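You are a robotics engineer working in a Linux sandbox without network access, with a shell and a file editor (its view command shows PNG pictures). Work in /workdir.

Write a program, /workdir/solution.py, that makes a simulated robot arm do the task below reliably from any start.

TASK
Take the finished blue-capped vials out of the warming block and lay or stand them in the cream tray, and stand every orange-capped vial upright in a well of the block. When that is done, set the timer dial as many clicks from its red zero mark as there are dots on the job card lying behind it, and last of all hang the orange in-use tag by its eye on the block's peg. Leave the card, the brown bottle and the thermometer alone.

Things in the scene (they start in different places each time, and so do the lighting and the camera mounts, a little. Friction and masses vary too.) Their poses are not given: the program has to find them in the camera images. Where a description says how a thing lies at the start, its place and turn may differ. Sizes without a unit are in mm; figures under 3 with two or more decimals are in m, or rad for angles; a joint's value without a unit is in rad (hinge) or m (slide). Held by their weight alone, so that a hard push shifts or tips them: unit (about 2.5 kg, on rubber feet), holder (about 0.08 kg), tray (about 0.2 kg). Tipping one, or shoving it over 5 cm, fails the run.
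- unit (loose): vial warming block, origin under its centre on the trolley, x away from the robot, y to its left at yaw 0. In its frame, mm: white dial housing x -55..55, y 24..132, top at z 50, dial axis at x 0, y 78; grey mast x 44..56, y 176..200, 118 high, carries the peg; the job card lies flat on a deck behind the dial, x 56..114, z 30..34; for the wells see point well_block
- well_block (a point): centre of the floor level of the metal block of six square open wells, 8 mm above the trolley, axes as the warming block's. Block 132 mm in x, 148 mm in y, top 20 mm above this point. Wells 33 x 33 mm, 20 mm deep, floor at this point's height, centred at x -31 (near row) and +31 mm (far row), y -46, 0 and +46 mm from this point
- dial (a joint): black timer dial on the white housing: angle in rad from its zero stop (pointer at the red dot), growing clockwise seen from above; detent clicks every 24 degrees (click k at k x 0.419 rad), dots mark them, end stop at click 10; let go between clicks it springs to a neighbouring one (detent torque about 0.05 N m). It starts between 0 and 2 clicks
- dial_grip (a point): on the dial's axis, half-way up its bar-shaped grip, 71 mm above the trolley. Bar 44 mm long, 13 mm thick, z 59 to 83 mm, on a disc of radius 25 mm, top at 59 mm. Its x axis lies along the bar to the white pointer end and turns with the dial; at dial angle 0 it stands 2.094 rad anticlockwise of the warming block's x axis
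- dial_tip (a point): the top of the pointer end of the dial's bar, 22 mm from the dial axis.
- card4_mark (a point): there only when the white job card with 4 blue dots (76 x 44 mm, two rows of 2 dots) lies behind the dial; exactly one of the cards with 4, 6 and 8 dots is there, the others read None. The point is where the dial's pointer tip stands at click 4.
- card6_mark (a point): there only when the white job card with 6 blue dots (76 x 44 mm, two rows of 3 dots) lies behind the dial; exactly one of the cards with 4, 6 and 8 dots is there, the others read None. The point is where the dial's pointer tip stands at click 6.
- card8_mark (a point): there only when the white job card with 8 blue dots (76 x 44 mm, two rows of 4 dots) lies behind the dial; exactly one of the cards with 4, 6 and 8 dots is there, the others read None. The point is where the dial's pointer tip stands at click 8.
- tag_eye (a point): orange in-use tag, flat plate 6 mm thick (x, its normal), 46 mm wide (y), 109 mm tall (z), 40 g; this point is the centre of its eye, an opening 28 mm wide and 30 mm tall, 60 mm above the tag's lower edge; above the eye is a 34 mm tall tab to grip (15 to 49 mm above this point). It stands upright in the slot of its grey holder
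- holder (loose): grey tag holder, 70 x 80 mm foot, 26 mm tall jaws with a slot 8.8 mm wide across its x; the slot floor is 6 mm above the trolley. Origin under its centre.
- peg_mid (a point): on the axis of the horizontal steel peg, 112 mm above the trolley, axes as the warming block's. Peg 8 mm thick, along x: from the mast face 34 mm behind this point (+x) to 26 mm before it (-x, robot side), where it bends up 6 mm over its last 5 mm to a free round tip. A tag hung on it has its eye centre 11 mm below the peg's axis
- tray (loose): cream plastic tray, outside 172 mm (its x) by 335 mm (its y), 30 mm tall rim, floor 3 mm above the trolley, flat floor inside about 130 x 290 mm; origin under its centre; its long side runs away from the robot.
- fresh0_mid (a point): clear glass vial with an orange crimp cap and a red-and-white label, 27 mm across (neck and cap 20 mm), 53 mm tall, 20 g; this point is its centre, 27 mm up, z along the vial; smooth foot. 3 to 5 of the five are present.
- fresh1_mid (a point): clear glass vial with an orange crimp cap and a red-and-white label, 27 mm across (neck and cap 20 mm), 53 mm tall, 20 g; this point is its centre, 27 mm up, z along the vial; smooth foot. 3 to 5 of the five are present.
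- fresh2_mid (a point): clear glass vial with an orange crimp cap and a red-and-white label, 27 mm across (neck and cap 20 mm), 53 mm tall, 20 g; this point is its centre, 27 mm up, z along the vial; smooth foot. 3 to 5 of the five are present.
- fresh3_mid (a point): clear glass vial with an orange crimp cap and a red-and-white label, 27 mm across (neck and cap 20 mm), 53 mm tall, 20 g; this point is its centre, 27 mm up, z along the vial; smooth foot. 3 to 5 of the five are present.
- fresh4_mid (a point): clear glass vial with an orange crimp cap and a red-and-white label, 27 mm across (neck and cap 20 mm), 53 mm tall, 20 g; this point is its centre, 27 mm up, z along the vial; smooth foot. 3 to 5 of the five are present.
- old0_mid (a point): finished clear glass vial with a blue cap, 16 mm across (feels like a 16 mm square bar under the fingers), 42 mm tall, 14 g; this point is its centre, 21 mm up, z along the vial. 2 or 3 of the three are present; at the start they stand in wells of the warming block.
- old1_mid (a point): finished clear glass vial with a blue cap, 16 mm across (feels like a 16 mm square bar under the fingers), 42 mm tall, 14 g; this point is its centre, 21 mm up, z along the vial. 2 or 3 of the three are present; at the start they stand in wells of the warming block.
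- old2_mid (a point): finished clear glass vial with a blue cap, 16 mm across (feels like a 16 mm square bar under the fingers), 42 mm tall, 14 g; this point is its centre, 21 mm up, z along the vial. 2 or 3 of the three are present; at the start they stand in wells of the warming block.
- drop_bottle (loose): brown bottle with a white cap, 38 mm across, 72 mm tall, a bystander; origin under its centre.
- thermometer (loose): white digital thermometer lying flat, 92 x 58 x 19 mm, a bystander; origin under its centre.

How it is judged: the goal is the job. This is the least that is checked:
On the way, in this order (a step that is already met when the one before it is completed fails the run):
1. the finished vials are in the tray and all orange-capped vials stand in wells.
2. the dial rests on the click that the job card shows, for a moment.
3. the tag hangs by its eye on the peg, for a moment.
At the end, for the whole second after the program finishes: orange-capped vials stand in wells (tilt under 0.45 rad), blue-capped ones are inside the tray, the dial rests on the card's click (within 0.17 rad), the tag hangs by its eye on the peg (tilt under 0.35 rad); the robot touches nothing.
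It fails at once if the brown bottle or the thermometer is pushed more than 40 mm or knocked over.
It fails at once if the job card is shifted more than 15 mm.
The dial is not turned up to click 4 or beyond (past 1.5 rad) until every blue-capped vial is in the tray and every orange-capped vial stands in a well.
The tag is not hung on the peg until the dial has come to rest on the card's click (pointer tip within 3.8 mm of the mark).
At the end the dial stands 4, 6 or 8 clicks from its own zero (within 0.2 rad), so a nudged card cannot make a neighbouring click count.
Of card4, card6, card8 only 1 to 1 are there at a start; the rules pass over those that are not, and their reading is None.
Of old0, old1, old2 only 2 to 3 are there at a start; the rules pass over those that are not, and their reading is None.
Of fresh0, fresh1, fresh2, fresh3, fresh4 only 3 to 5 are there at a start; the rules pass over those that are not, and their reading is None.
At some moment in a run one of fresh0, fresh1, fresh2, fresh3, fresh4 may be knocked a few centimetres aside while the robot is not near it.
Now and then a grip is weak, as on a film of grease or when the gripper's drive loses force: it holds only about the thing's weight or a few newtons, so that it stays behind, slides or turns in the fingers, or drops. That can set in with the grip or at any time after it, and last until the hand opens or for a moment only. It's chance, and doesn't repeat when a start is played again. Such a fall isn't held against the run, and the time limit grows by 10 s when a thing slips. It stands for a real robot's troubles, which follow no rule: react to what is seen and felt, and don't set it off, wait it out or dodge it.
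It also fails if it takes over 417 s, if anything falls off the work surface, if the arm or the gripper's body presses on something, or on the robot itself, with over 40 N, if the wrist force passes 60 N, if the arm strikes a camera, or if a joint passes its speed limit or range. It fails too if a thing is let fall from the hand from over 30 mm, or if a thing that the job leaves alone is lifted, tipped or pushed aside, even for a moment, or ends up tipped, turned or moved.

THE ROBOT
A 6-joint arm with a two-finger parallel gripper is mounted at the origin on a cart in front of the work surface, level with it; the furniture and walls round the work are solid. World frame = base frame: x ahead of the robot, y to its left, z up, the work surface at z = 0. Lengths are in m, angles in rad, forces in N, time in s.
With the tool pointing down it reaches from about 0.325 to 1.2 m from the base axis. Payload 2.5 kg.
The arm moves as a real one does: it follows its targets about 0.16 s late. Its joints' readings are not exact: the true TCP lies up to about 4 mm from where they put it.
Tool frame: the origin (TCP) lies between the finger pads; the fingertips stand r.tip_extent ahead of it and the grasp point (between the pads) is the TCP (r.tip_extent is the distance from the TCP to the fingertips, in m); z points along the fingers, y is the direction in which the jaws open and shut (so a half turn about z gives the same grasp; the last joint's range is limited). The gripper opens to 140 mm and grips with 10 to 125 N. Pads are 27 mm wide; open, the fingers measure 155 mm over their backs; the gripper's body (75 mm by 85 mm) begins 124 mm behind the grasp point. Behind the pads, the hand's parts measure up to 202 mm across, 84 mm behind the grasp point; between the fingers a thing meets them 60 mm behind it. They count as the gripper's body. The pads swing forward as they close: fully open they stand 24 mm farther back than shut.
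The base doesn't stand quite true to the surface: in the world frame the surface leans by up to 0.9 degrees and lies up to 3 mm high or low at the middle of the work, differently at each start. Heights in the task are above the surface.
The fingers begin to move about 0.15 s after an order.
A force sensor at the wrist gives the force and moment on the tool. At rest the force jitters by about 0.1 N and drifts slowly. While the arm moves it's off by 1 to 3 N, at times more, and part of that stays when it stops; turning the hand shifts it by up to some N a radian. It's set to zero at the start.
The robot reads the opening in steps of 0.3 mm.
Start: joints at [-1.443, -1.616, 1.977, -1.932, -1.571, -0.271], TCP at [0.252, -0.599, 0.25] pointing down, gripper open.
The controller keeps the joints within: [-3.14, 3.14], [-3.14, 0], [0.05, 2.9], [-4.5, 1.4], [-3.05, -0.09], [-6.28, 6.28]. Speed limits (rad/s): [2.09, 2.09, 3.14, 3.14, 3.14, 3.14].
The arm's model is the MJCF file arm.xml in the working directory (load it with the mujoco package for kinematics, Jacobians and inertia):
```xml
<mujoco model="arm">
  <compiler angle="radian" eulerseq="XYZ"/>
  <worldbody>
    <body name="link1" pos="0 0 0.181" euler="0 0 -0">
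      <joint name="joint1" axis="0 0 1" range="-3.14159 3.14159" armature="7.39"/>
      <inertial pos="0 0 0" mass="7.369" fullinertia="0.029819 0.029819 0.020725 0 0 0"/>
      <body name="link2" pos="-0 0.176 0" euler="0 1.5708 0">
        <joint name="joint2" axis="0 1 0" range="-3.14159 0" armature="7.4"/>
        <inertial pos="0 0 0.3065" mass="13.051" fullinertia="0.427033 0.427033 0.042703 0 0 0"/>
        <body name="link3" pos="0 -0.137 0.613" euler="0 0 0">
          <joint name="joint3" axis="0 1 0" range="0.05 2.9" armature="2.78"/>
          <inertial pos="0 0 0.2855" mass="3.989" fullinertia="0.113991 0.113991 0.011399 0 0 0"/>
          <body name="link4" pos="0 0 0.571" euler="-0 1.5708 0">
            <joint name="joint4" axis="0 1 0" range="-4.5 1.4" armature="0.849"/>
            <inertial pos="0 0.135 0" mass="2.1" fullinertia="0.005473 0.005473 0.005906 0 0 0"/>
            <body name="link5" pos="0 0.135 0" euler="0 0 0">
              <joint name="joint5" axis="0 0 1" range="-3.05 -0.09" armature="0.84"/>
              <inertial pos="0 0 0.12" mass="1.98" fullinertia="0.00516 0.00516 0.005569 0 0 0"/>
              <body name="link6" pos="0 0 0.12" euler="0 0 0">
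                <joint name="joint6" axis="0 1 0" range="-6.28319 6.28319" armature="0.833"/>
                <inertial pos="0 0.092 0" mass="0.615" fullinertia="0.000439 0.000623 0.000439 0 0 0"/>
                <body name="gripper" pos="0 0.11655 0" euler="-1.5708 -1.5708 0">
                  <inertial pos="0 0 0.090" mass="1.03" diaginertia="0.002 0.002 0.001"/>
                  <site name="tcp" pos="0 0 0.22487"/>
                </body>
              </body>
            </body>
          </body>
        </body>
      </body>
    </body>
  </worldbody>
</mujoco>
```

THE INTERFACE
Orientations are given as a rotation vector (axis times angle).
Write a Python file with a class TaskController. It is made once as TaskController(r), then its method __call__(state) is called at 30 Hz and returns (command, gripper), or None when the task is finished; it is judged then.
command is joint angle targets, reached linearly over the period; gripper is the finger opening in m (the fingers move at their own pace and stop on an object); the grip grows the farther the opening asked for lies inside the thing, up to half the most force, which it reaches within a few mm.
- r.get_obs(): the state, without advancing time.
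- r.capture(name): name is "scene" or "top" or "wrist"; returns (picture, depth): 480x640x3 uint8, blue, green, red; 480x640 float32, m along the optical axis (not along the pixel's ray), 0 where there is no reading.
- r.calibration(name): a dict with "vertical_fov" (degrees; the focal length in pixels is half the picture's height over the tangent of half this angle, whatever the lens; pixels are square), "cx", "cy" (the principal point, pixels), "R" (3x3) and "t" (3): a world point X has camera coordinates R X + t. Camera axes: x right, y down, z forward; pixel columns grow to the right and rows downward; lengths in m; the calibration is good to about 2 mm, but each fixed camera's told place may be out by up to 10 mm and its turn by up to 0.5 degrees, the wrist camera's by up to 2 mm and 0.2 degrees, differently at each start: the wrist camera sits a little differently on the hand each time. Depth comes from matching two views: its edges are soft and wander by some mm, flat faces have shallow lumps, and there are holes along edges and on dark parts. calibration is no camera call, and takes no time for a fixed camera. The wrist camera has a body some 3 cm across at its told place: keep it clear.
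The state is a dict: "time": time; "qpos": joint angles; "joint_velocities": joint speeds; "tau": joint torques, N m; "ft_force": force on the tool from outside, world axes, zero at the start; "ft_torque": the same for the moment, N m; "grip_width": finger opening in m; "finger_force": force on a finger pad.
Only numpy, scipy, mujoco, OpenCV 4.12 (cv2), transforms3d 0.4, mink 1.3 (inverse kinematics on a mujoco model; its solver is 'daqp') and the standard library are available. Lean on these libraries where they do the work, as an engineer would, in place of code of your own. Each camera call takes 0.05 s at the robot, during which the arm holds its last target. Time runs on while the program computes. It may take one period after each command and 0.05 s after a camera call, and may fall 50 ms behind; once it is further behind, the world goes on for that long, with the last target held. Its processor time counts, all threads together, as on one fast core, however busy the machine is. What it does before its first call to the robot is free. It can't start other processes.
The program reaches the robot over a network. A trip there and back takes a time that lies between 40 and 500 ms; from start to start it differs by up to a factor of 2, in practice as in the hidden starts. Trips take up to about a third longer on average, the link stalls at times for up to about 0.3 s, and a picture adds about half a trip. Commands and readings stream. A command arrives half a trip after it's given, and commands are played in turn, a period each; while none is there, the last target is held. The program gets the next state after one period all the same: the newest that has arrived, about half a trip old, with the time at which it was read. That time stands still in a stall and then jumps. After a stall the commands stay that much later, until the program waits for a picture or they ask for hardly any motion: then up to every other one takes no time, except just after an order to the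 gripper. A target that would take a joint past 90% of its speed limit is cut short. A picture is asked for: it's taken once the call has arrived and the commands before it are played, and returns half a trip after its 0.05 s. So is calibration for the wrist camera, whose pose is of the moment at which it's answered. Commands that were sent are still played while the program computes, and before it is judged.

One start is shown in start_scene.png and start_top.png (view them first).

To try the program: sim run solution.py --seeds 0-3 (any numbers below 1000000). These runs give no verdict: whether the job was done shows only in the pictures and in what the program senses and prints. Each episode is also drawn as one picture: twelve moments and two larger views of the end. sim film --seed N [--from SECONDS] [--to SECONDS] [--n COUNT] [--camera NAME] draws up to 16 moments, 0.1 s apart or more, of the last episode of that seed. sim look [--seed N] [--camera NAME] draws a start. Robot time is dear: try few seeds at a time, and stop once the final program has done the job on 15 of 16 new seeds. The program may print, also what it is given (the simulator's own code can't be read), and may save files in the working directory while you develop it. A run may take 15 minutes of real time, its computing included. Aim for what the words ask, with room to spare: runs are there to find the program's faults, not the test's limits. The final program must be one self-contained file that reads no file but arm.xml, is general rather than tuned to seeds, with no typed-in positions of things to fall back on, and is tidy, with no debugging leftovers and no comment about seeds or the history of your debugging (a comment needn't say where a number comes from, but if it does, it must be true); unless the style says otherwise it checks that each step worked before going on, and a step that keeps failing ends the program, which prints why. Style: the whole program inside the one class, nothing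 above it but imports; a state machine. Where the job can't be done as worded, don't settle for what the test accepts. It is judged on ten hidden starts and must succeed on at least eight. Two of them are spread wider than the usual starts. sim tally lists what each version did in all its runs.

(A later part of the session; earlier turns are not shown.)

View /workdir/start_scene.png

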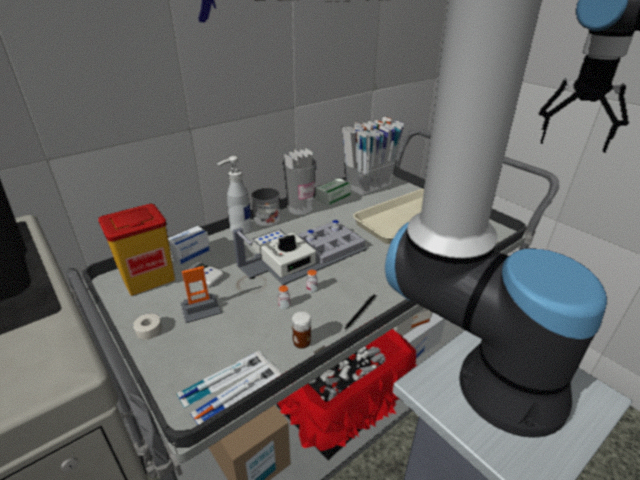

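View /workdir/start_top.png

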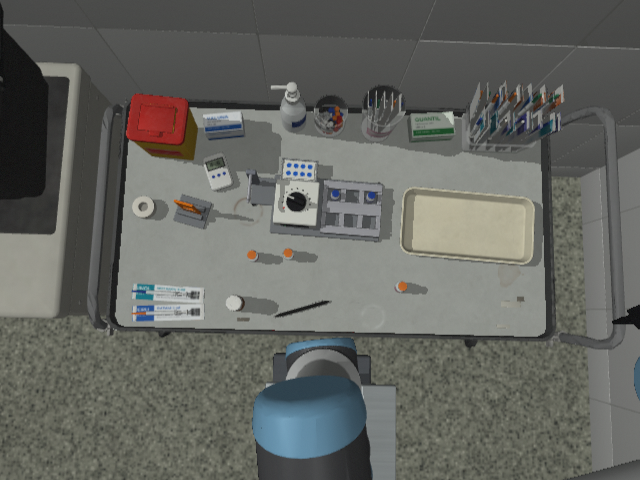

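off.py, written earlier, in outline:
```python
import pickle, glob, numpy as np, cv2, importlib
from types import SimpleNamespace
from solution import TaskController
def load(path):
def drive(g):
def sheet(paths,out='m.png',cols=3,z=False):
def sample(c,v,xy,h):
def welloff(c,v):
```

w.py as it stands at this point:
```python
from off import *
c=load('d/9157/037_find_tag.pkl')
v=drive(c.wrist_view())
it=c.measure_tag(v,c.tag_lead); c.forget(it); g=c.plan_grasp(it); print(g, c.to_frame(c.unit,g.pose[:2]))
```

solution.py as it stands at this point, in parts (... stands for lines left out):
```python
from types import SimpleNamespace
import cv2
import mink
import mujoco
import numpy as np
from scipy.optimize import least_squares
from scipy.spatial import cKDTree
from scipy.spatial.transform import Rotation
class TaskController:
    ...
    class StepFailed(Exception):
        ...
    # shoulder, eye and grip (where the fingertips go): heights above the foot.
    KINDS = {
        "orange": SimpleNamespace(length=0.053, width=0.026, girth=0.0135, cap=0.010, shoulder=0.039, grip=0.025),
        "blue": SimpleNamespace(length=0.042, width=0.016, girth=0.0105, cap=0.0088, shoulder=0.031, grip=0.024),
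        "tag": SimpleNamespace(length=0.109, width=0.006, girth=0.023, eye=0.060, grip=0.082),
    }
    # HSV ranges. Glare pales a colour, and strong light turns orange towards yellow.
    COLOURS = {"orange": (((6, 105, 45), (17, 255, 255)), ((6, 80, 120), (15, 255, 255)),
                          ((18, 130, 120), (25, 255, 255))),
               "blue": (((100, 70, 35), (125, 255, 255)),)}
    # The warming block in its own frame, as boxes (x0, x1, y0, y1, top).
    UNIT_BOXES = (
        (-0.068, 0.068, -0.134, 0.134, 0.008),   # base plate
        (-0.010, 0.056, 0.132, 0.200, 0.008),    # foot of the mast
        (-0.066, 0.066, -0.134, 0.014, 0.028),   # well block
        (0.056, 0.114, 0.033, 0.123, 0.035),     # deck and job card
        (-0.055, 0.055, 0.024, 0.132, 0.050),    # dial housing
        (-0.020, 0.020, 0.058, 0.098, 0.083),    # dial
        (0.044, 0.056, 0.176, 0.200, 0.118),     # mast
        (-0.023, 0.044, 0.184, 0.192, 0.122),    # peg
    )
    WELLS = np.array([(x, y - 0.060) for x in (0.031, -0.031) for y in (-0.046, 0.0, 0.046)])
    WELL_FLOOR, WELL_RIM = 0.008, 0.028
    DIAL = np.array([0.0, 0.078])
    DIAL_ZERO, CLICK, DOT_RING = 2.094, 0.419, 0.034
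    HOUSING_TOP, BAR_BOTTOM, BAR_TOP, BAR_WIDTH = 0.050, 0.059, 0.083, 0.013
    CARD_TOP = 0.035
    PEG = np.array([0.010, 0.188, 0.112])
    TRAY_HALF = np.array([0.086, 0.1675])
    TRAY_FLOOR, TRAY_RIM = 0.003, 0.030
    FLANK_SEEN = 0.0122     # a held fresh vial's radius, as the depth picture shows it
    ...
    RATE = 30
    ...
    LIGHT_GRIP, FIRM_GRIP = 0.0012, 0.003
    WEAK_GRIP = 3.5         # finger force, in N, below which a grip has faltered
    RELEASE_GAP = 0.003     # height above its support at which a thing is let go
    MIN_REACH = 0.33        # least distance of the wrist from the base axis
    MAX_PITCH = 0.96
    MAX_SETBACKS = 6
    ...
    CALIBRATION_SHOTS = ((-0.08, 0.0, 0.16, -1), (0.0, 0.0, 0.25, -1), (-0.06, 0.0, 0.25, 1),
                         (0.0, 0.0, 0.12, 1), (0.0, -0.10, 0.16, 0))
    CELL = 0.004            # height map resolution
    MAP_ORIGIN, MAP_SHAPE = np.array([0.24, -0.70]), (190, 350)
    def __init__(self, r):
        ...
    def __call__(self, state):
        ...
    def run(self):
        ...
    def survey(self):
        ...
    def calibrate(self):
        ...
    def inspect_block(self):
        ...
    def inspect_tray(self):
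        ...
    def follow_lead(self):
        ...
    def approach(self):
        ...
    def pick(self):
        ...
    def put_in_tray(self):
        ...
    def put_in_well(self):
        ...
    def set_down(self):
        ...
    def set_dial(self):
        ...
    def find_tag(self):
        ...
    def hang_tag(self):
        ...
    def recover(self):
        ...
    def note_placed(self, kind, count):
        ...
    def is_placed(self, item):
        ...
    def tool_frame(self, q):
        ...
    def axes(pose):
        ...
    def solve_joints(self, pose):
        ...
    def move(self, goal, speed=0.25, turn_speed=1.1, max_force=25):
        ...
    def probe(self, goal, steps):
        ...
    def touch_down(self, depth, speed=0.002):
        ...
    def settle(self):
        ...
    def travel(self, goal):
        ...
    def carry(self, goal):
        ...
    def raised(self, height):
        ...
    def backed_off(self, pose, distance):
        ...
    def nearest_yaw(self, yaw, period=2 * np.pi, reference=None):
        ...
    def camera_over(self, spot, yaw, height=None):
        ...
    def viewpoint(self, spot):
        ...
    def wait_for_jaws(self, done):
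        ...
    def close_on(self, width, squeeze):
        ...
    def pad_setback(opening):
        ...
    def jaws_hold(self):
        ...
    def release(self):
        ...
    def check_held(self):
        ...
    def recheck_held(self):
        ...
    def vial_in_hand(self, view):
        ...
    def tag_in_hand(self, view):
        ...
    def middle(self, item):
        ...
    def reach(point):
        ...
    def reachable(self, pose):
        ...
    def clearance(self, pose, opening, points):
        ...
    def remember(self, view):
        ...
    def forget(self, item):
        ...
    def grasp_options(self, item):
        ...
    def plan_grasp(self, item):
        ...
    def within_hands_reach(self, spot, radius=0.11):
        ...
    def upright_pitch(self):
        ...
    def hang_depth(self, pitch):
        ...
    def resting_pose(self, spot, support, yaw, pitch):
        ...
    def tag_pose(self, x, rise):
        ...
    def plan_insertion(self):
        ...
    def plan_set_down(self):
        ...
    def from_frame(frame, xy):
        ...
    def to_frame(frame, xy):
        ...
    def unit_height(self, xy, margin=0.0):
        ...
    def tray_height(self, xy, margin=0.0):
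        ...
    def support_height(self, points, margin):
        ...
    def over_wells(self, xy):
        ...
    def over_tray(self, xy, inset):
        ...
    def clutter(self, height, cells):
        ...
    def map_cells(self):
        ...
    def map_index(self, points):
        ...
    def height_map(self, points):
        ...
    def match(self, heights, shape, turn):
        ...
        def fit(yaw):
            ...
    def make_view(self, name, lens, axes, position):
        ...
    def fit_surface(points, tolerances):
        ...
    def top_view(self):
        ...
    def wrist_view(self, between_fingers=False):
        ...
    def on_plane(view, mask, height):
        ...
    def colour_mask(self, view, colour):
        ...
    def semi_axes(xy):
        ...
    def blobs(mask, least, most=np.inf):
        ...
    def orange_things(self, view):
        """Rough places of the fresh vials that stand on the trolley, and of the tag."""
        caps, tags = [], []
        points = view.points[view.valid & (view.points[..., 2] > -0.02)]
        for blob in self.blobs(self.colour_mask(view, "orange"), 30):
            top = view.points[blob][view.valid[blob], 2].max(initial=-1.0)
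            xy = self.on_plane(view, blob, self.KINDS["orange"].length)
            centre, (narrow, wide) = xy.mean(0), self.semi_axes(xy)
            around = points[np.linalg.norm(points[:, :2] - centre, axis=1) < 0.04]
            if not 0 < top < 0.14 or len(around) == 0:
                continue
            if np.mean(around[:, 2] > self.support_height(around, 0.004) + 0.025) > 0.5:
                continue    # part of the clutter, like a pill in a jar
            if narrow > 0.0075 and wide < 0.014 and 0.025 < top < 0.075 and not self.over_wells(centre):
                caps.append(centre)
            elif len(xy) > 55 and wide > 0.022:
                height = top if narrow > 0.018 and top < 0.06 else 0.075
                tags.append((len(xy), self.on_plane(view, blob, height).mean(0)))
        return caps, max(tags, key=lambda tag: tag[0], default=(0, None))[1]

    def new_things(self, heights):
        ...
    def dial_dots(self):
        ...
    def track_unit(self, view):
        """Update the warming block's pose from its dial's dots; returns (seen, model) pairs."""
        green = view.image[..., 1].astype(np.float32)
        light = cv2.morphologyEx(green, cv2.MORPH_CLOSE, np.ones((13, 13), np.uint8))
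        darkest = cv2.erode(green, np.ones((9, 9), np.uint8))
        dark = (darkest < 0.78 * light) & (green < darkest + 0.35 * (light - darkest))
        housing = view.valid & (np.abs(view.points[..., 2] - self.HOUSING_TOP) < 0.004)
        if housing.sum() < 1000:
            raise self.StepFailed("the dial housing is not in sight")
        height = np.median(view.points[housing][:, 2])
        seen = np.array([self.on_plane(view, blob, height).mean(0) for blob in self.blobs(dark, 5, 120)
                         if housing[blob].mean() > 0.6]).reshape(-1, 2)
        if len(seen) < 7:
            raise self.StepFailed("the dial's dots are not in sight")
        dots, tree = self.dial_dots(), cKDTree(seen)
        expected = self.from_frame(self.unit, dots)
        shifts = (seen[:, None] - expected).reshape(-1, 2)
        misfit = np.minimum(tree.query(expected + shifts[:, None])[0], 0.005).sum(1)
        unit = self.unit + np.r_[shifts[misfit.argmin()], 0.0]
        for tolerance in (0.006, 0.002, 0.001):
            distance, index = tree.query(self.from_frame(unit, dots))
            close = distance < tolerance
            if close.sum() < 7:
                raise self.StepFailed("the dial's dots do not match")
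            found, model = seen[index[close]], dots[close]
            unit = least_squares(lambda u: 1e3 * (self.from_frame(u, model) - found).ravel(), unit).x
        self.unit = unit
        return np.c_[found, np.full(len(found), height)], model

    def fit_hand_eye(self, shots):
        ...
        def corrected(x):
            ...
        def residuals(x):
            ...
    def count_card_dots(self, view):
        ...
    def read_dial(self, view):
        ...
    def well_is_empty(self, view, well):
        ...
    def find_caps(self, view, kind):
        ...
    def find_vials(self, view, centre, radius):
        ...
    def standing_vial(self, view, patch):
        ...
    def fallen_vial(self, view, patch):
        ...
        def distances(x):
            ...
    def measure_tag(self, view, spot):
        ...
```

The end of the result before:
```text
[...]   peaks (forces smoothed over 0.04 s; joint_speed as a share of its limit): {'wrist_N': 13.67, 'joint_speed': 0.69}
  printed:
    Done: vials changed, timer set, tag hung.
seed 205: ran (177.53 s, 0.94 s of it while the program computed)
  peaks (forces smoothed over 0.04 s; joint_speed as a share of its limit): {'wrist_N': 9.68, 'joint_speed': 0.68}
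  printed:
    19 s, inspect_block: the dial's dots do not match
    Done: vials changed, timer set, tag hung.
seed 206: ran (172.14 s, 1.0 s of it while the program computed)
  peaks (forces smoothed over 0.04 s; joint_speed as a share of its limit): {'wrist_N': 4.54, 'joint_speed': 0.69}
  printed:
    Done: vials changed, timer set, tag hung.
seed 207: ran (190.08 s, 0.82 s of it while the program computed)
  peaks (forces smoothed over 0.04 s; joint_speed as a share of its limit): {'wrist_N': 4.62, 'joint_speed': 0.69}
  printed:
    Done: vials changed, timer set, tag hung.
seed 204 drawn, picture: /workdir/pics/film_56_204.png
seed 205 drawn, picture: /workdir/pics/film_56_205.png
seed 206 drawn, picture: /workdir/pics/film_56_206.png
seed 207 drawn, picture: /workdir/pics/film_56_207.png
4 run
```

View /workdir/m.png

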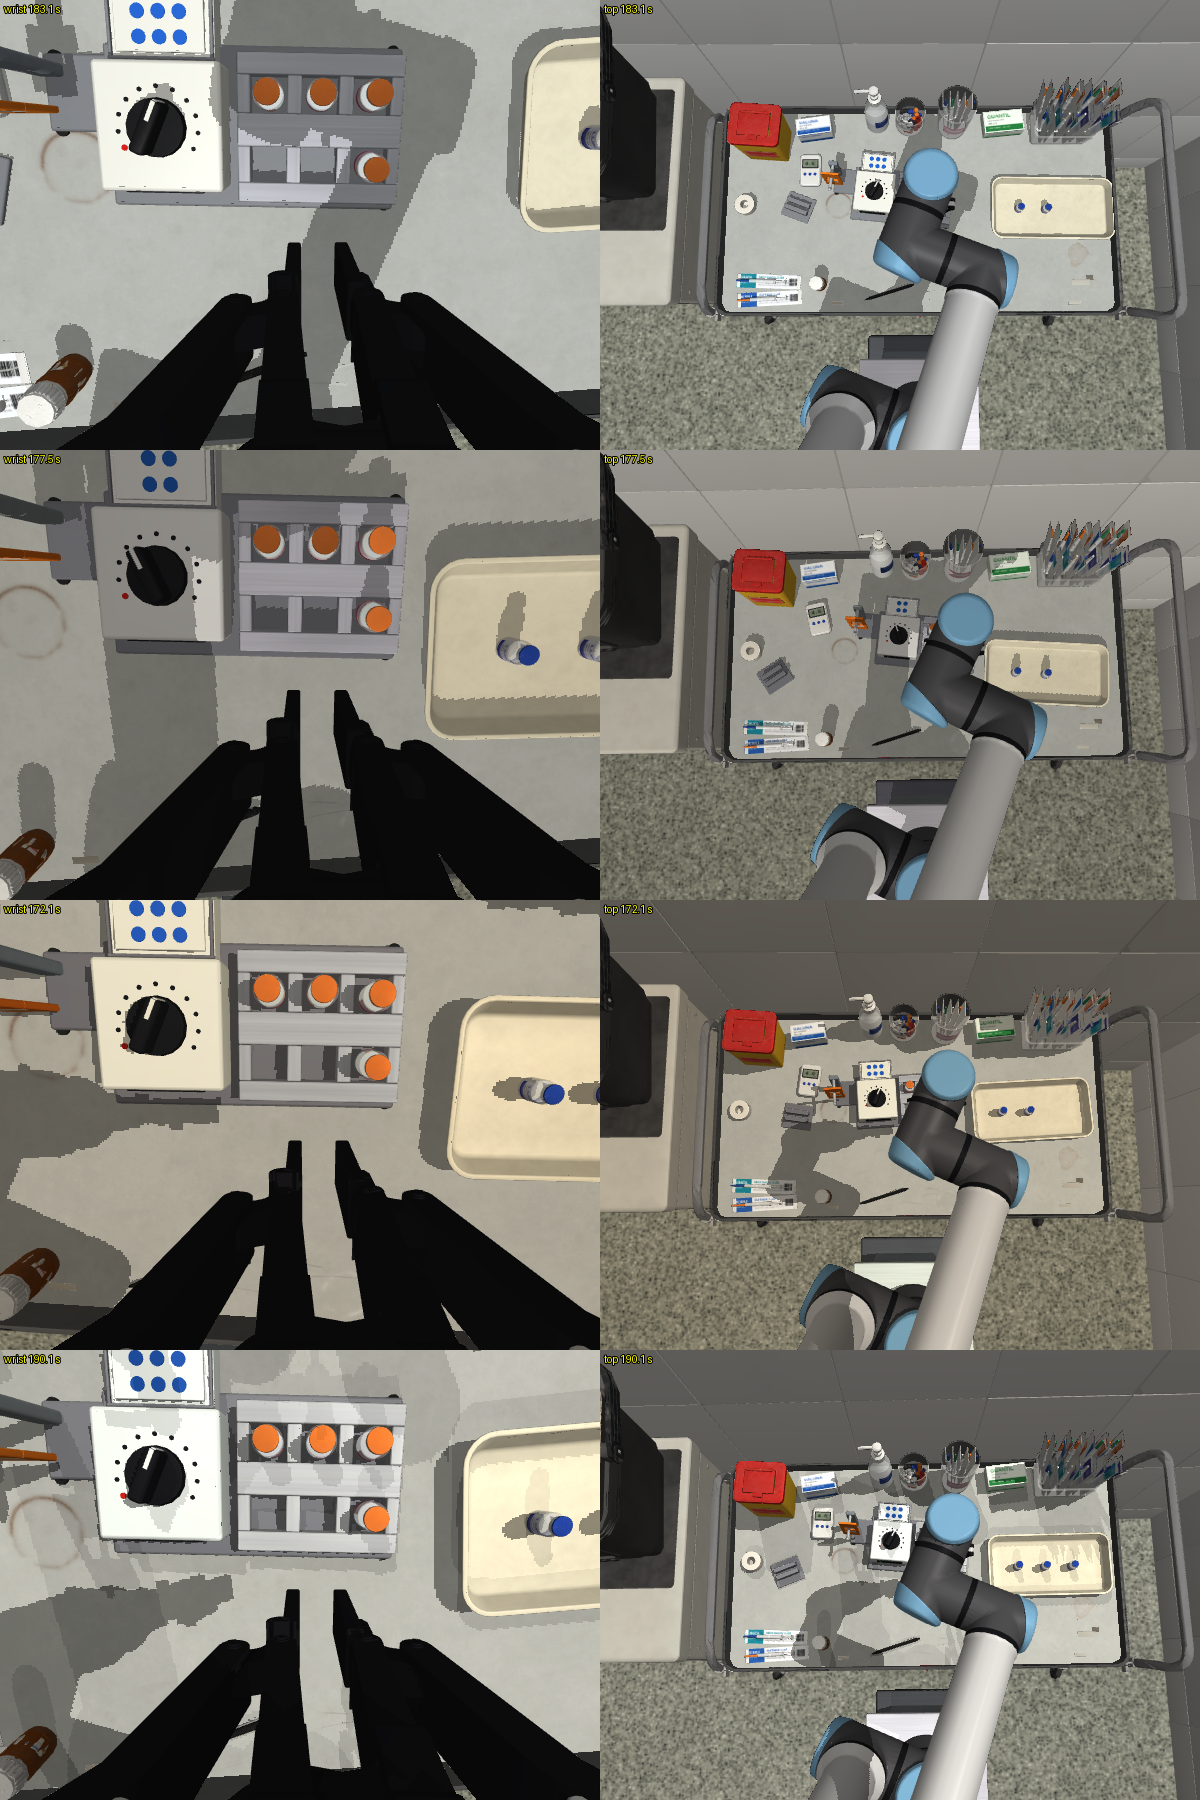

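```bash
cd /workdir && cat devtail.py; cat > short.py <<'E'

_Base2 = TaskController
class TaskController(_Base2):
    def __call__(self, state):
        if state["time"] > 34: return None
        return super().__call__(state)
E
cat solution.py devtail.py short.py > dev2.py; sim run dev2.py --seeds 205 | tail -40; ls -t d | head -1
```

```text

import pickle, os, time as _t, traceback
Base = TaskController
class TaskController(Base):
    def __init__(s, r):
        Base.__init__(s, r)
        s.id = None; s.n = 0; s.trace = []
        for nm in 'survey calibrate inspect_block inspect_tray approach pick put_in_tray put_in_well set_down set_dial find_tag hang_tag recover'.split():
            s.wrap(nm)
    def wrap(s, nm):
        f = getattr(s, nm)
        def g():
            t = s.state['time']; s.cur = nm
            nxt = yield from f()
            if nm == 'survey': print(f'{t:.0f} {nm}', s.id, 'leads', np.round(s.leads,3).tolist(), s.clicks, list(s.total.values()))
            if nm == 'inspect_block': print(f'{t:.0f} blk', list(s.placed.values()), end=' ')
            if nm == 'approach' and nxt.__name__ == 'pick' and s.item.axis[2] < 1: print(f'{t:.0f} item', s.item)
            if nm in ('set_down','recover'): print(f'{t:.0f} {nm}')
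            return nxt
        g.__name__ = nm; setattr(s, nm, g)
    def make_view(s, name, lens, axes, position):
        v = Base.make_view(s, name, lens, axes, position)
        if s.id is None:
            s.id = '%04d' % (int(abs(lens['t'][0]) * 1e8) % 10000); os.makedirs('d/' + s.id, exist_ok=True)
            for f in os.listdir('d/' + s.id): os.remove(f'd/{s.id}/{f}')
        snap = {k: getattr(s, k) for k in 'q pose tilt level wrist_lens hand_eye top_lens top_shift unit tray background scene clicks item held opening tag_lead rough_unit home state'.split()}
        pickle.dump((name, v.image, v.depth, snap), open(f'd/{s.id}/{s.n:03d}_{s.cur}.pkl', 'wb')); s.n += 1
        return v
    def plan_grasp(s, item):
        g = Base.plan_grasp(s, item); (g.score < .006 or g.pose[4] != 0) and print(f"{s.state['time']:.0f} grasp", item.kind, g.pose.round(3), 'score %.1f' % (g.score*1e3)); return g
    def probe(s, goal, n):
        ok = yield from Base.probe(s, goal, n)
        if not ok: print(f"{s.state['time']:.0f} PROBE HIT")
        return ok
    def check_held(s):
        f = s.held.foot
        yield from Base.check_held(s)
        if abs(s.held.foot - f)[2] > .002 or (s.held.plumb and abs(s.held.axis[0]) > .04): print('inhand', ((s.held.foot - f) * 1e3).round(1), s.held.axis.round(2))
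    def close_on(s, w, q):
        yield from Base.close_on(s, w, q)
        print('[%.1f:%.0fN]' % ((w - s.opening) * 1e3, s.state['finger_force']), end=' ')
    def read_dial(s, v):
        a = Base.read_dial(s, v); print(f"{s.state['time']:.0f} dial", round(a / s.CLICK, 2)); return a
    def __call__(s, st):
        if s.held is not None and s.held.faltered and not getattr(s.held, 'told', 0): s.held.told = 1; print(f"{st['time']:.1f} FALTER", s.held.kind, s.cur)
        try: out = Base.__call__(s, st)
        except Exception: traceback.print_exc(); print(traceback.format_exc()); out = None
        s.trace.append((st['time'], s.cur, *s.pose, s.opening, st['grip_width'], st['finger_force'], *st['ft_force'], s.held is not None))
        if s.id:
            with open(f'd/{s.id}/trace.pk', 'ab') as f: pickle.dump(s.trace[-1], f)
        return out
seed 205: ran (35.5 s, 0.72 s of it while the program computed)
  peaks (forces smoothed over 0.04 s; joint_speed as a share of its limit): {'wrist_N': 2.75, 'joint_speed': 0.7}
  printed:
    0 survey 0228 leads [[0.468, 0.091], [0.446, -0.03], [0.437, 0.272], [0.365, -0.215]] None [4, 0]
    18 blk [0, 0] [1.2:30N] 
seed 205 drawn, picture: /workdir/pics/film_57_205.png
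1 run
0228
```

```bash
cd /workdir && ls d/0228; cat > w.py <<'E'
from off import *
import sys
from scipy.spatial import cKDTree
def diag(p,show=False):
    c=load(p); v=drive(c.wrist_view())
    green = v.image[..., 1].astype(np.float32)
    light = cv2.morphologyEx(green, cv2.MORPH_CLOSE, np.ones((13, 13), np.uint8))
    darkest = cv2.erode(green, np.ones((9, 9), np.uint8))
    dark = (darkest < 0.78 * light) & (green < darkest + 0.35 * (light - darkest))
    housing = v.valid & (np.abs(v.points[..., 2] - c.HOUSING_TOP) < 0.004)
    h=np.median(v.points[housing][:,2])
    bl=list(c.blobs(dark,5,120))
    seen=np.array([c.on_plane(v,b,h).mean(0) for b in bl]); hm=np.array([housing[b].mean() for b in bl])
    try: n=len(c.track_unit(v)[0])
    except Exception as e: n=str(e)
    d,i=cKDTree(seen).query(c.from_frame(c.unit,c.dial_dots()))
    if show:
        print(p,n,round(h,4),(d*1e3).round(1),hm[i].round(1))
        im=v.image.copy(); im[dark]=(0,0,255); im[~housing]//=2
        cv2.imwrite('m.png',cv2.resize(np.hstack([v.image[:240,:320],im[:240,:320]]),None,fx=2,fy=2))
    return n
for p in sorted(glob.glob('d/0228/*inspect_block*'))[::-1]: diag(p,True)
from collections import Counter
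ps=glob.glob('d/*/*inspect_block*')+glob.glob('d/*/*set_dial*')
out=Counter()
for p in ps:
    try: out[diag(p)]+=1
    except Exception as e: out['err']+=1
print(out)
E
python w.py
```

View /workdir/m.png

```text
000_survey.pkl
001_calibrate.pkl
002_calibrate.pkl
003_calibrate.pkl
004_calibrate.pkl
005_calibrate.pkl
006_inspect_block.pkl
007_put_in_tray.pkl
008_inspect_tray.pkl
trace.pk
d/0228/006_inspect_block.pkl 9 0.0509 [ 0.   0.1 14.1  0.1  0.1  0.   0.   0.1  0.1  0.2  0.1] [1.  0.9 0.9 0.6 1.  0.9 1.  0.5 1.  0.6 0.9]
Counter({10: 100, 9: 41, 11: 31, 8: 6, 7: 1})
```

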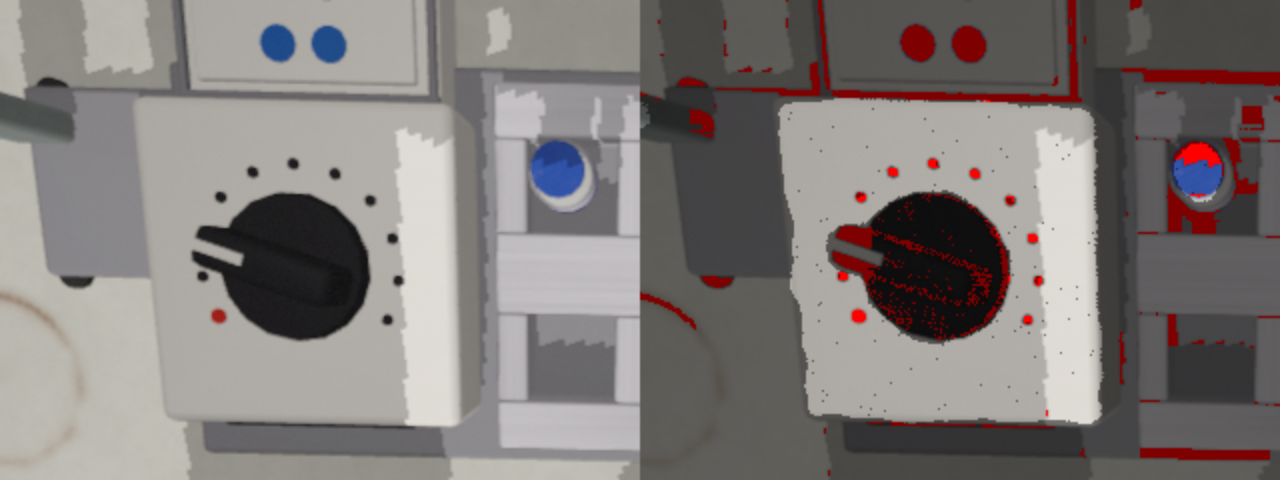

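```bash
cd /workdir && cat > w.py <<'E'
from off import *
import random
random.seed(0)
ps=random.sample(glob.glob('d/*/*inspect*')+glob.glob('d/*/*approach*'),80)
H=np.zeros(26);N=np.zeros(26)
for p in ps:
    n,im,d,s=pickle.load(open(p,'rb'))
    g=cv2.cvtColor(im,cv2.COLOR_BGR2GRAY)
    flat=cv2.morphologyEx(g,cv2.MORPH_GRADIENT,np.ones((7,7),'u1'))<14
    flat[260:]=0
    H+=np.bincount(g[flat]//10,(d[flat]==0),26);N+=np.bincount(g[flat]//10,minlength=26)
print([(i*10,round(H[i]/max(N[i],1),3),int(N[i])) for i in range(12)])
for dd in sorted(glob.glob('d/*')):
    f=sorted(glob.glob(dd+'/*inspect_block*'))
    if not f: continue
    c=load(f[0]); v=drive(c.wrist_view()); m=c.colour_mask(v,'blue')&(cv2.erode(c.colour_mask(v,'blue').astype('u1'),np.ones((7,7),'u1'))>0); m[:,:240]=0
    print(dd,np.median(v.hsv[:250,:,2]), np.percentile(v.hsv[m][:,2],10) if m.any() else None, v.valid[m].mean().round(2) if m.any() else None)
E
python w.py
```

```text
[(0, np.float64(0.09), 67), (10, np.float64(0.16), 1204), (20, np.float64(0.146), 6898), (30, np.float64(0.065), 23385), (40, np.float64(0.004), 47017), (50, np.float64(0.003), 30397), (60, np.float64(0.004), 42818), (70, np.float64(0.006), 44189), (80, np.float64(0.009), 69963), (90, np.float64(0.006), 125463), (100, np.float64(0.005), 166895), (110, np.float64(0.005), 192059)]
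d/0228 178.0 128.0 0.99
d/2345 190.0 159.0 1.0
d/3432 141.0 120.0 1.0
d/4632 188.0 144.0 1.0
d/4826 189.0 158.0 1.0
d/4945 167.0 144.0 0.99
d/5817 181.0 155.0 0.99
d/5959 199.0 165.0 1.0
d/6108 168.0 147.0 0.99
d/6158 177.0 152.0 0.99
d/6807 183.0 120.0 0.99
d/7439 166.0 142.0 1.0
d/7586 170.0 150.0 1.0
d/7869 175.0 160.0 0.99
d/8426 180.0 103.0 1.0
d/8598 187.0 170.0 1.0
d/9157 185.0 118.0 1.0
```

```bash
cd /workdir && cat > e.py <<'E'
exec(open('ed.py').read())
rep('''        seen = np.array([self.on_plane(view, blob, height).mean(0) for blob in self.blobs(dark, 5, 120)
''','''        # Dark dots often have no depth of their own.
        housing = cv2.morphologyEx(housing.astype(np.uint8), cv2.MORPH_CLOSE, np.ones((11, 11), np.uint8))
        seen = np.array([self.on_plane(view, blob, height).mean(0) for blob in self.blobs(dark, 5, 120)
''')
save()
E
python e.py; cat > dim.py <<'E'
from off import *
import sys
from collections import Counter, defaultdict
rng=np.random.default_rng(0)
def get(p,k,tint):
    name,im,d,snap=pickle.load(open(p,'rb'))
    if k!=1:
        im=np.clip(im*(k*np.array(tint)),0,255).astype('u1'); g=cv2.cvtColor(im,cv2.COLOR_BGR2GRAY)
        nz=cv2.GaussianBlur(rng.normal(size=d.shape),(0,0),3); nz/=nz.std()
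        d=np.where((g<38)&(nz>.8),0,d).astype('f4')
    c=TaskController(SimpleNamespace(tip_extent=.019,capture=lambda n:(im,d)))
    c.__dict__.update(snap); c.state=dict(c.state,qpos=c.q); return c
def res(p,k,tint=(1,1,1)):
    c=get(p,k,tint); st=p.split('/')[-1][4:-4]
    try:
        if st=='survey':
            caps,tag=c.orange_things(c.top_view()); return len(caps),tag is not None
        if st in('put_in_well','put_in_tray'):
            v=drive(c.wrist_view(True)); return c.vial_in_hand(v) is not None
        v=drive(c.wrist_view())
        if st=='calibrate': c.track_unit(v); return c.count_card_dots(v)
        if st=='set_dial': c.track_unit(v); return round(c.read_dial(v)/.419)
        if st=='find_tag': return round(c.measure_tag(v,c.tag_lead).axis[2],1)
        if st=='inspect_block':
            n=len(c.track_unit(v)[0]); DOT[k][n]+=1
            return sorted((x.kind,c.is_placed(x)) for x in c.find_vials(v,c.from_frame(c.unit,c.WELLS).mean(0),.11)),sum(c.well_is_empty(v,w) for w in c.WELLS)
        if st=='approach': return sorted((x.kind,round(x.axis[2],1)) for x in c.find_vials(v,c.item.foot[:2],.1))
        if st=='inspect_tray': return len(c.find_vials(v,c.tray[:2],.18))
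    except Exception as e: return repr(e)[:60]
DOT=defaultdict(Counter); bad=Counter(); tot=Counter()
for p in sorted(glob.glob('d/*/*.pkl')):
    r=res(p,1); st=p.split('/')[-1][4:-4]; tot[st]+=1
    for k,t in ((.6,(1,1,1)),(.75,(1.1,1,.9)),(.8,(.88,1,1.08)),(1.2,(1,1,1))):
        q=res(p,k,t)
        if q!=r:
            bad[st,k]+=1
            if bad[st,k]<5: print(p,k,r,'->',q)
print(tot,bad,dict(DOT))
E
time python dim.py
```

```text
d/8786/006_find_tag.pkl 0.6 1.0 -> StepFailed('the tag is not where it was seen')
d/8786/008_survey.pkl 0.6 (3, True) -> (3, False)
d/8786/008_survey.pkl 0.75 (3, True) -> (3, False)
d/8786/009_find_tag.pkl 0.6 0.0 -> StepFailed('the fallen tag is not seen whole')
d/8786/011_find_tag.pkl 0.6 0.0 -> StepFailed('the tag is not where it was seen')
d/8786/014_find_tag.pkl 0.6 1.0 -> StepFailed('the tag is not where it was seen')
d/9157/008_survey.pkl 0.75 (3, True) -> (3, False)
d/9157/015_survey.pkl 0.75 (3, True) -> (3, False)
d/9157/028_survey.pkl 0.75 (0, True) -> (0, False)
Counter({'inspect_block': 149, 'calibrate': 92, 'approach': 82, 'survey': 63, 'put_in_well': 61, 'inspect_tray': 42, 'find_tag': 41, 'put_in_tray': 37, 'pick': 34, 'set_dial': 30, 'hang_tag': 20}) Counter({('find_tag', 0.6): 4, ('survey', 0.75): 4, ('survey', 0.6): 1}) {1: Counter({10: 112, 9: 32, 11: 5}), 0.6: Counter({10: 113, 9: 32, 11: 4}), 0.75: Counter({10: 110, 9: 34, 11: 5}), 0.8: Counter({10: 112, 9: 33, 11: 4}), 1.2: Counter({10: 112, 9: 32, 11: 5})}

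real	4m50.548s
user	6m55.311s
sys	0m13.862s
```

```bash
cd /workdir && cat > w.py <<'E'
exec(open('dim.py').read().split('DOT=')[0])
T=[]
for p in ['d/8786/008_survey.pkl','d/9157/008_survey.pkl','d/9157/028_survey.pkl','d/0228/000_survey.pkl']:
    row=[]
    for k,t in ((1,(1,1,1)),(.75,(1.1,1,.9))):
        c=get(p,k,t); v=c.top_view(); m=c.colour_mask(v,'orange')
        im=v.image.copy(); im2=im.copy(); im2[m]=(255,0,255)
        row+= [im[90:330,100:340],im2[90:330,100:340]]
        for b in c.blobs(m,25):
            xy=c.on_plane(v,b,.053); print(p,k,len(b[0]),xy.mean(0).round(2),c.semi_axes(xy).round(3),np.median(v.hsv[b],0))
    T.append(np.hstack(row))
cv2.imwrite('m.png',cv2.resize(np.vstack(T),None,fx=1.5,fy=1.5,interpolation=0))
E
python w.py
```

View /workdir/m.png

```text
d/8786/008_survey.pkl 1 31 [ 0.87 -0.43] [0.004 0.016] [ 12. 173.  71.]
d/8786/008_survey.pkl 1 27 [ 0.87 -0.39] [0.004 0.015] [ 12. 165.  69.]
d/8786/008_survey.pkl 1 57 [ 0.86 -0.54] [0.006 0.021] [ 10. 133.  68.]
d/8786/008_survey.pkl 1 29 [ 0.85 -0.5 ] [0.004 0.017] [  9. 125.  62.]
d/8786/008_survey.pkl 1 59 [0.81 0.01] [0.007 0.021] [ 11. 171. 133.]
d/8786/008_survey.pkl 1 73 [0.72 0.43] [0.018 0.082] [ 13. 149.  64.]
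d/8786/008_survey.pkl 1 98 [0.7  0.43] [0.011 0.057] [ 13. 132.  68.]
d/8786/008_survey.pkl 1 563 [0.55 0.22] [0.027 0.068] [ 18. 164. 160.]
d/8786/008_survey.pkl 1 60 [0.46 0.01] [0.01  0.011] [ 15. 154. 160.]
d/8786/008_survey.pkl 1 60 [0.44 0.43] [0.011 0.011] [ 14. 168. 160.]
d/8786/008_survey.pkl 1 64 [ 0.37 -0.24] [0.011 0.011] [ 14. 156. 160.]
d/8786/008_survey.pkl 1 25 [0.31 0.46] [0.002 0.019] [ 14. 167. 154.]
d/8786/008_survey.pkl 0.75 54 [0.81 0.01] [0.007 0.02 ] [ 12. 155.  92.]
d/8786/008_survey.pkl 0.75 47 [0.46 0.01] [0.009 0.01 ] [ 16. 132. 108.]
d/8786/008_survey.pkl 0.75 41 [0.44 0.43] [0.009 0.009] [ 16. 151. 108.]
d/8786/008_survey.pkl 0.75 45 [ 0.37 -0.25] [0.009 0.01 ] [ 16. 135. 108.]
d/9157/008_survey.pkl 1 34 [ 0.87 -0.44] [0.005 0.017] [ 13.  178.5  76. ]
d/9157/008_survey.pkl 1 30 [ 0.87 -0.4 ] [0.005 0.015] [ 12.  184.   72.5]
d/9157/008_survey.pkl 1 60 [ 0.86 -0.55] [0.007 0.021] [ 10.  134.5  72. ]
d/9157/008_survey.pkl 1 36 [ 0.85 -0.5 ] [0.007 0.021] [ 11.  134.   65.5]
d/9157/008_survey.pkl 1 63 [0.82 0.01] [0.007 0.022] [ 12. 191. 143.]
d/9157/008_survey.pkl 1 63 [0.72 0.44] [0.004 0.073] [ 13. 144.  68.]
d/9157/008_survey.pkl 1 97 [0.7  0.43] [0.01  0.057] [ 13. 127.  72.]
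d/9157/008_survey.pkl 1 147 [0.54 0.3 ] [0.013 0.027] [ 11. 130. 115.]
d/9157/008_survey.pkl 1 62 [0.45 0.06] [0.011 0.011] [ 14. 169. 180.]
d/9157/008_survey.pkl 1 60 [ 0.44 -0.11] [0.01  0.011] [ 13. 170. 180.]
d/9157/008_survey.pkl 1 64 [0.39 0.27] [0.011 0.011] [ 14.  169.5 179. ]
d/9157/008_survey.pkl 0.75 27 [ 0.87 -0.44] [0.004 0.016] [ 14. 175.  51.]
d/9157/008_survey.pkl 0.75 61 [0.82 0.01] [0.007 0.021] [ 13. 178.  96.]
d/9157/008_survey.pkl 0.75 48 [0.55 0.31] [0.004 0.027] [ 15.  152.5 104. ]
d/9157/008_survey.pkl 0.75 51 [0.45 0.06] [0.009 0.011] [ 15. 152. 121.]
d/9157/008_survey.pkl 0.75 50 [ 0.44 -0.11] [0.01 0.01] [ 15.  154.5 121. ]
d/9157/008_survey.pkl 0.75 52 [0.39 0.27] [0.01 0.01] [ 15. 152. 121.]
d/9157/028_survey.pkl 1 33 [ 0.87 -0.44] [0.005 0.016] [ 12. 176.  75.]
d/9157/028_survey.pkl 1 30 [ 0.87 -0.4 ] [0.005 0.015] [ 12.  179.5  72. ]
d/9157/028_survey.pkl 1 60 [ 0.86 -0.55] [0.007 0.021] [ 10. 139.  72.]
d/9157/028_survey.pkl 1 37 [ 0.85 -0.5 ] [0.007 0.022] [ 11. 138.  66.]
d/9157/028_survey.pkl 1 63 [0.82 0.01] [0.007 0.022] [ 12. 191. 142.]
d/9157/028_survey.pkl 1 61 [0.72 0.44] [0.003 0.073] [ 13. 145.  68.]
d/9157/028_survey.pkl 1 98 [0.7  0.43] [0.01  0.058] [ 12. 128.  72.]
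d/9157/028_survey.pkl 1 58 [0.62 0.03] [0.011 0.011] [ 13. 175. 180.]
d/9157/028_survey.pkl 1 60 [ 0.62 -0.01] [0.011 0.011] [ 13. 176. 180.]
d/9157/028_survey.pkl 1 57 [ 0.62 -0.06] [0.01  0.011] [ 13. 177. 180.]
d/9157/028_survey.pkl 1 150 [0.54 0.3 ] [0.013 0.028] [ 11.  127.  112.5]
d/9157/028_survey.pkl 0.75 26 [ 0.87 -0.44] [0.004 0.016] [ 14.  168.5  50.5]
d/9157/028_survey.pkl 0.75 27 [ 0.85 -0.55] [0.005 0.014] [ 11. 130.  48.]
d/9157/028_survey.pkl 0.75 62 [0.82 0.01] [0.007 0.022] [ 13.  177.   95.5]
d/9157/028_survey.pkl 0.75 53 [0.62 0.03] [0.01  0.011] [ 14. 158. 121.]
d/9157/028_survey.pkl 0.75 51 [ 0.62 -0.01] [0.01  0.011] [ 14. 159. 121.]
d/9157/028_survey.pkl 0.75 53 [ 0.62 -0.06] [0.01  0.011] [ 14. 161. 121.]
d/9157/028_survey.pkl 0.75 49 [0.55 0.31] [0.004 0.026] [ 15. 154. 103.]
d/0228/000_survey.pkl 1 39 [ 0.88 -0.44] [0.005 0.018] [ 12. 191. 125.]
d/0228/000_survey.pkl 1 64 [ 0.87 -0.55] [0.007 0.023] [ 10.  136.   84.5]
d/0228/000_survey.pkl 1 36 [ 0.87 -0.4 ] [0.005 0.016] [ 12.  188.5 121. ]
d/0228/000_survey.pkl 1 40 [ 0.86 -0.51] [0.006 0.023] [ 10. 133.  78.]
d/0228/000_survey.pkl 1 67 [0.82 0.01] [0.008 0.022] [ 12. 191. 113.]
d/0228/000_survey.pkl 1 515 [0.71 0.43] [0.021 0.075] [ 21. 203. 131.]
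d/0228/000_survey.pkl 1 243 [0.5  0.42] [0.017 0.031] [ 13. 215. 123.]
d/0228/000_survey.pkl 1 65 [0.47 0.09] [0.011 0.011] [ 12. 193. 167.]
d/0228/000_survey.pkl 1 61 [ 0.45 -0.03] [0.01  0.011] [ 12. 189. 122.]
d/0228/000_survey.pkl 1 69 [0.44 0.27] [0.011 0.012] [ 12. 193. 166.]
d/0228/000_survey.pkl 1 69 [ 0.36 -0.22] [0.011 0.011] [ 12. 193. 166.]
d/0228/000_survey.pkl 1 29 [0.31 0.46] [0.003 0.02 ] [ 11. 162. 154.]
d/0228/000_survey.pkl 0.75 31 [ 0.88 -0.44] [0.004 0.016] [ 14. 185.  87.]
d/0228/000_survey.pkl 0.75 30 [ 0.87 -0.4 ] [0.004 0.015] [ 13.5 180.   82.5]
d/0228/000_survey.pkl 0.75 37 [ 0.87 -0.55] [0.006 0.018] [ 11. 132.  55.]
d/0228/000_survey.pkl 0.75 59 [0.82 0.01] [0.007 0.021] [ 13. 180.  76.]
d/0228/000_survey.pkl 0.75 222 [0.5  0.42] [0.017 0.031] [ 14. 208.  83.]
d/0228/000_survey.pkl 0.75 57 [0.47 0.09] [0.01  0.011] [ 13. 181. 113.]
d/0228/000_survey.pkl 0.75 57 [ 0.45 -0.03] [0.01  0.011] [ 13. 175.  82.]
d/0228/000_survey.pkl 0.75 57 [0.44 0.27] [0.01  0.011] [ 13. 181. 113.]
d/0228/000_survey.pkl 0.75 61 [ 0.37 -0.22] [0.01  0.011] [ 13. 181. 112.]
```

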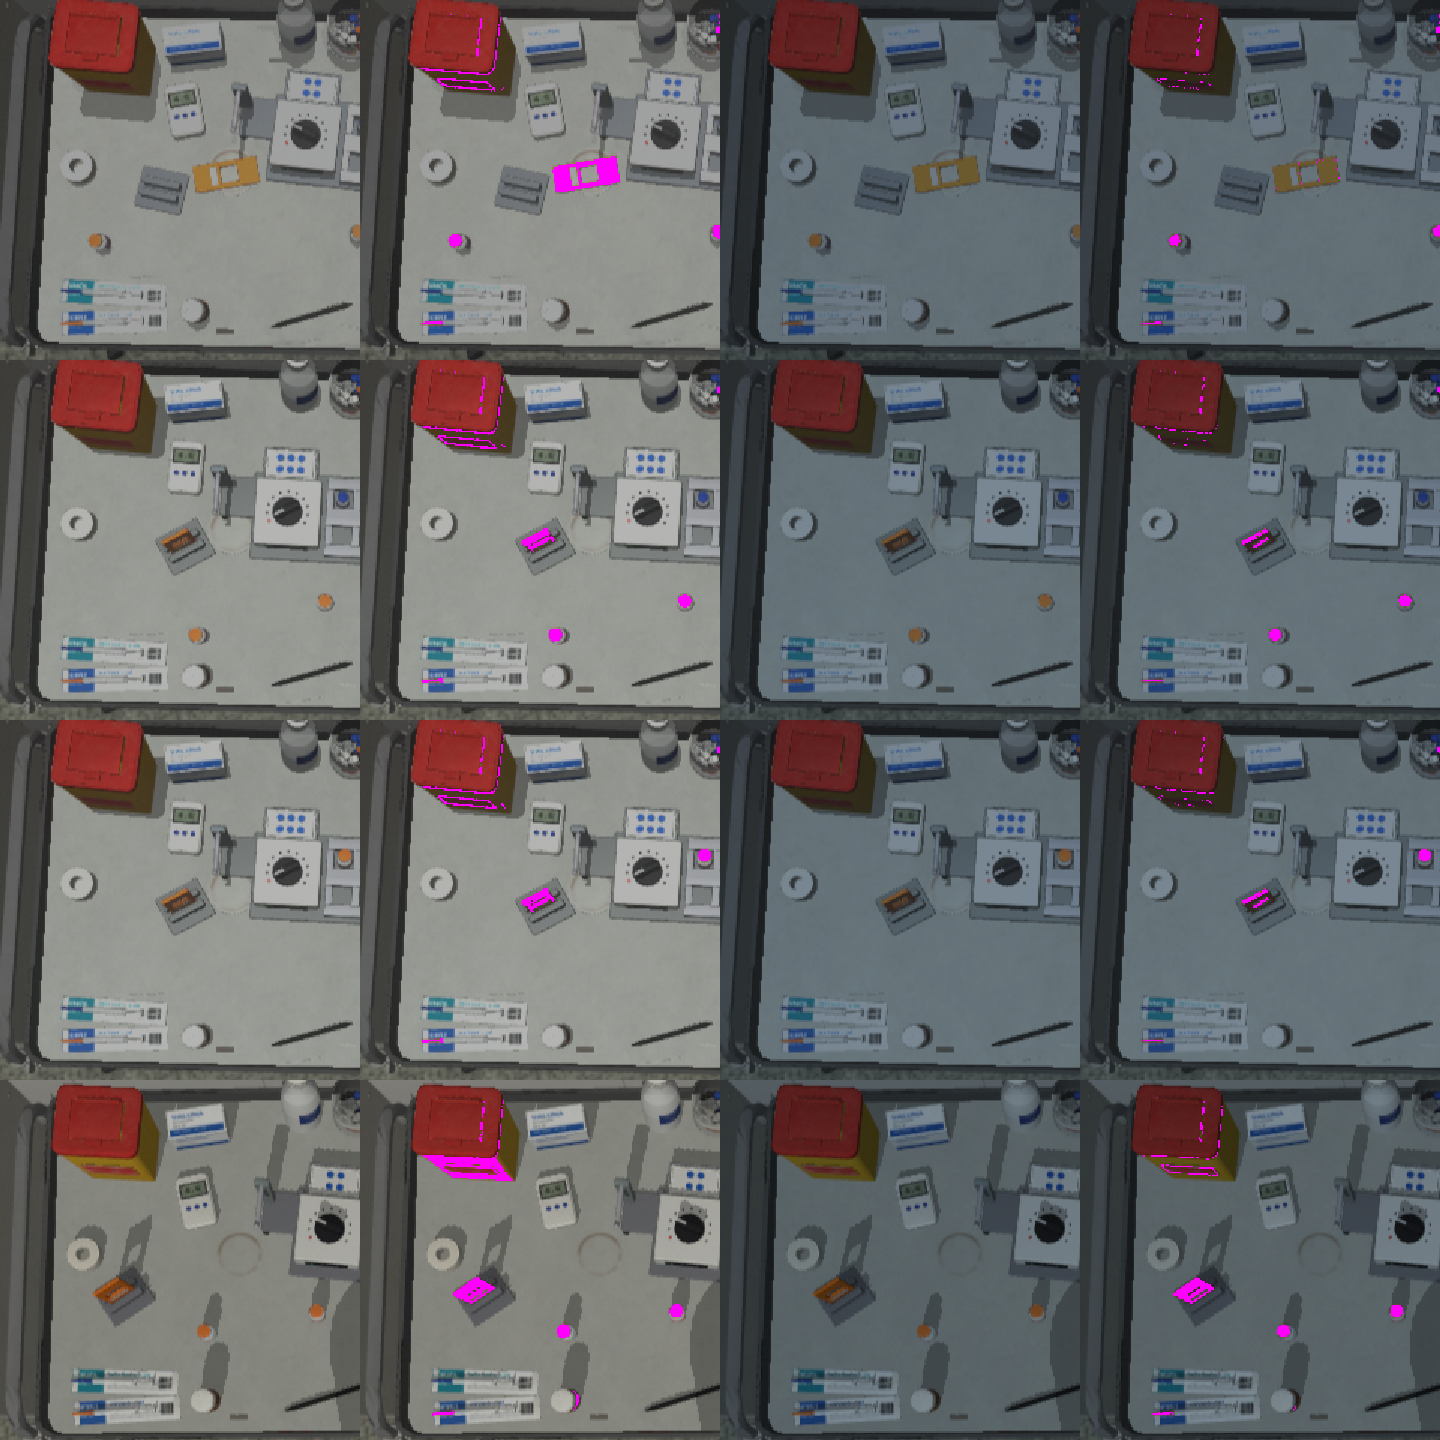

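```bash
cd /workdir && cp solution.py prev.py && cat > e.py <<'E'
exec(open('ed.py').read())
rep('((6, 80, 120), (15, 255, 255))','((6, 80, 100), (15, 255, 255))')
rep('((18, 130, 120), (25, 255, 255))','((18, 130, 90), (25, 255, 255))')
rep('len(xy) > 55 and wide','len(xy) > 40 and wide')
save()
E
python e.py; cat > w.py <<'E'
exec(open('dim.py').read().split('DOT=')[0])
import prev, solution
DOT=defaultdict(Counter); n=0
for p in sorted(glob.glob('d/*/*.pkl')):
    st=p.split('/')[-1][4:-4]
    if st in('calibrate','set_dial','pick','hang_tag'): continue
    TaskController=prev.TaskController; r=res(p,1)
    if st=='survey': c=get(p,1,0); t0=c.orange_things(c.top_view())[1]
    TaskController=solution.TaskController; q=res(p,1); n+=1
    if r!=q: print('CHANGED',p,r,q)
    if st=='survey':
        c=get(p,1,0); t1=c.orange_things(c.top_view())[1]
        if t0 is not None and np.linalg.norm(t0-t1)>.006: print('TAGMOVED',p,t0,t1)
    if st in('survey','find_tag'):
        for k,t in ((.6,(1,1,1)),(.75,(1.1,1,.9))):
            z=res(p,k,t)
            if z!=q: print(p,k,q,z)
print(n)
E
python w.py; cat tops.py | head -30
```

```text
from off import *
o=[]
for f in sorted(glob.glob('d/top_*.pk')):
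    top=pickle.load(open(f,'rb'))
    c=TaskController(SimpleNamespace(tip_extent=.019,capture=lambda n:top[0],calibration=lambda n:top[1]))
    v=c.top_view(); h=c.height_map(v.points[v.valid]); c.tray=c.match(h,c.tray_height,np.pi); c.unit=c.match(h,c.unit_height,2*np.pi)
    caps,tag=c.orange_things(v); print(f,c.unit.round(3),c.tray.round(3),len(caps),None if tag is None else tag.round(3),'minr %.3f'%min(np.hypot(*x) for x in caps))
    im=top[0][0].copy(); k=top[1]
    def px(p,z): C=k['R']@np.r_[p,z]+k['t']; return (int(C[0]/C[2]*v.focal+k['cx']),int(C[1]/C[2]*v.focal+k['cy']))
    for p in caps: cv2.circle(im,px(p,.053),9,(0,255,0),1)
    if tag is not None: cv2.circle(im,px(tag,.1),14,(255,0,255),1)
    for fr,(a,b) in ((c.unit,(.068,.134)),(c.tray,c.TRAY_HALF)): cv2.polylines(im,[np.array([px(c.from_frame(fr,q),.02) for q in ((a,b),(a,-b),(-a,-b),(-a,b))])],True,(0,0,255),1)
    o.append(im[70:360,100:580])
cv2.imwrite('m.png',np.vstack([np.hstack(o[i:i+4]) for i in range(0,24,4)]))
Traceback (most recent call last):
  File "/workdir/w.py", line 8, in <module>
    if st=='survey': c=get(p,1,0); t0=c.orange_things(c.top_view())[1]
                                      ~~~~~~~~~~~~~~~^^^^^^^^^^^^^^
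  File "/workdir/prev.py", line 1066, in orange_things
    if np.mean(around[:, 2] > self.support_height(around, 0.004) + 0.025) > 0.5:
                              ~~~~~~~~~~~~~~~~~~~^^^^^^^^^^^^^^^
  File "/workdir/prev.py", line 917, in support_height
    return np.maximum(self.unit_height(self.to_frame(self.unit, points[..., :2]), margin),
                                       ~~~~~~~~~~~~~^^^^^^^^^^^^^^^^^^^^^^^^^^^^
  File "/workdir/prev.py", line 898, in to_frame
    c, s = np.cos(frame[2]), np.sin(frame[2])
                  ~~~~~^^^
TypeError: 'NoneType' object is not subscriptable
```

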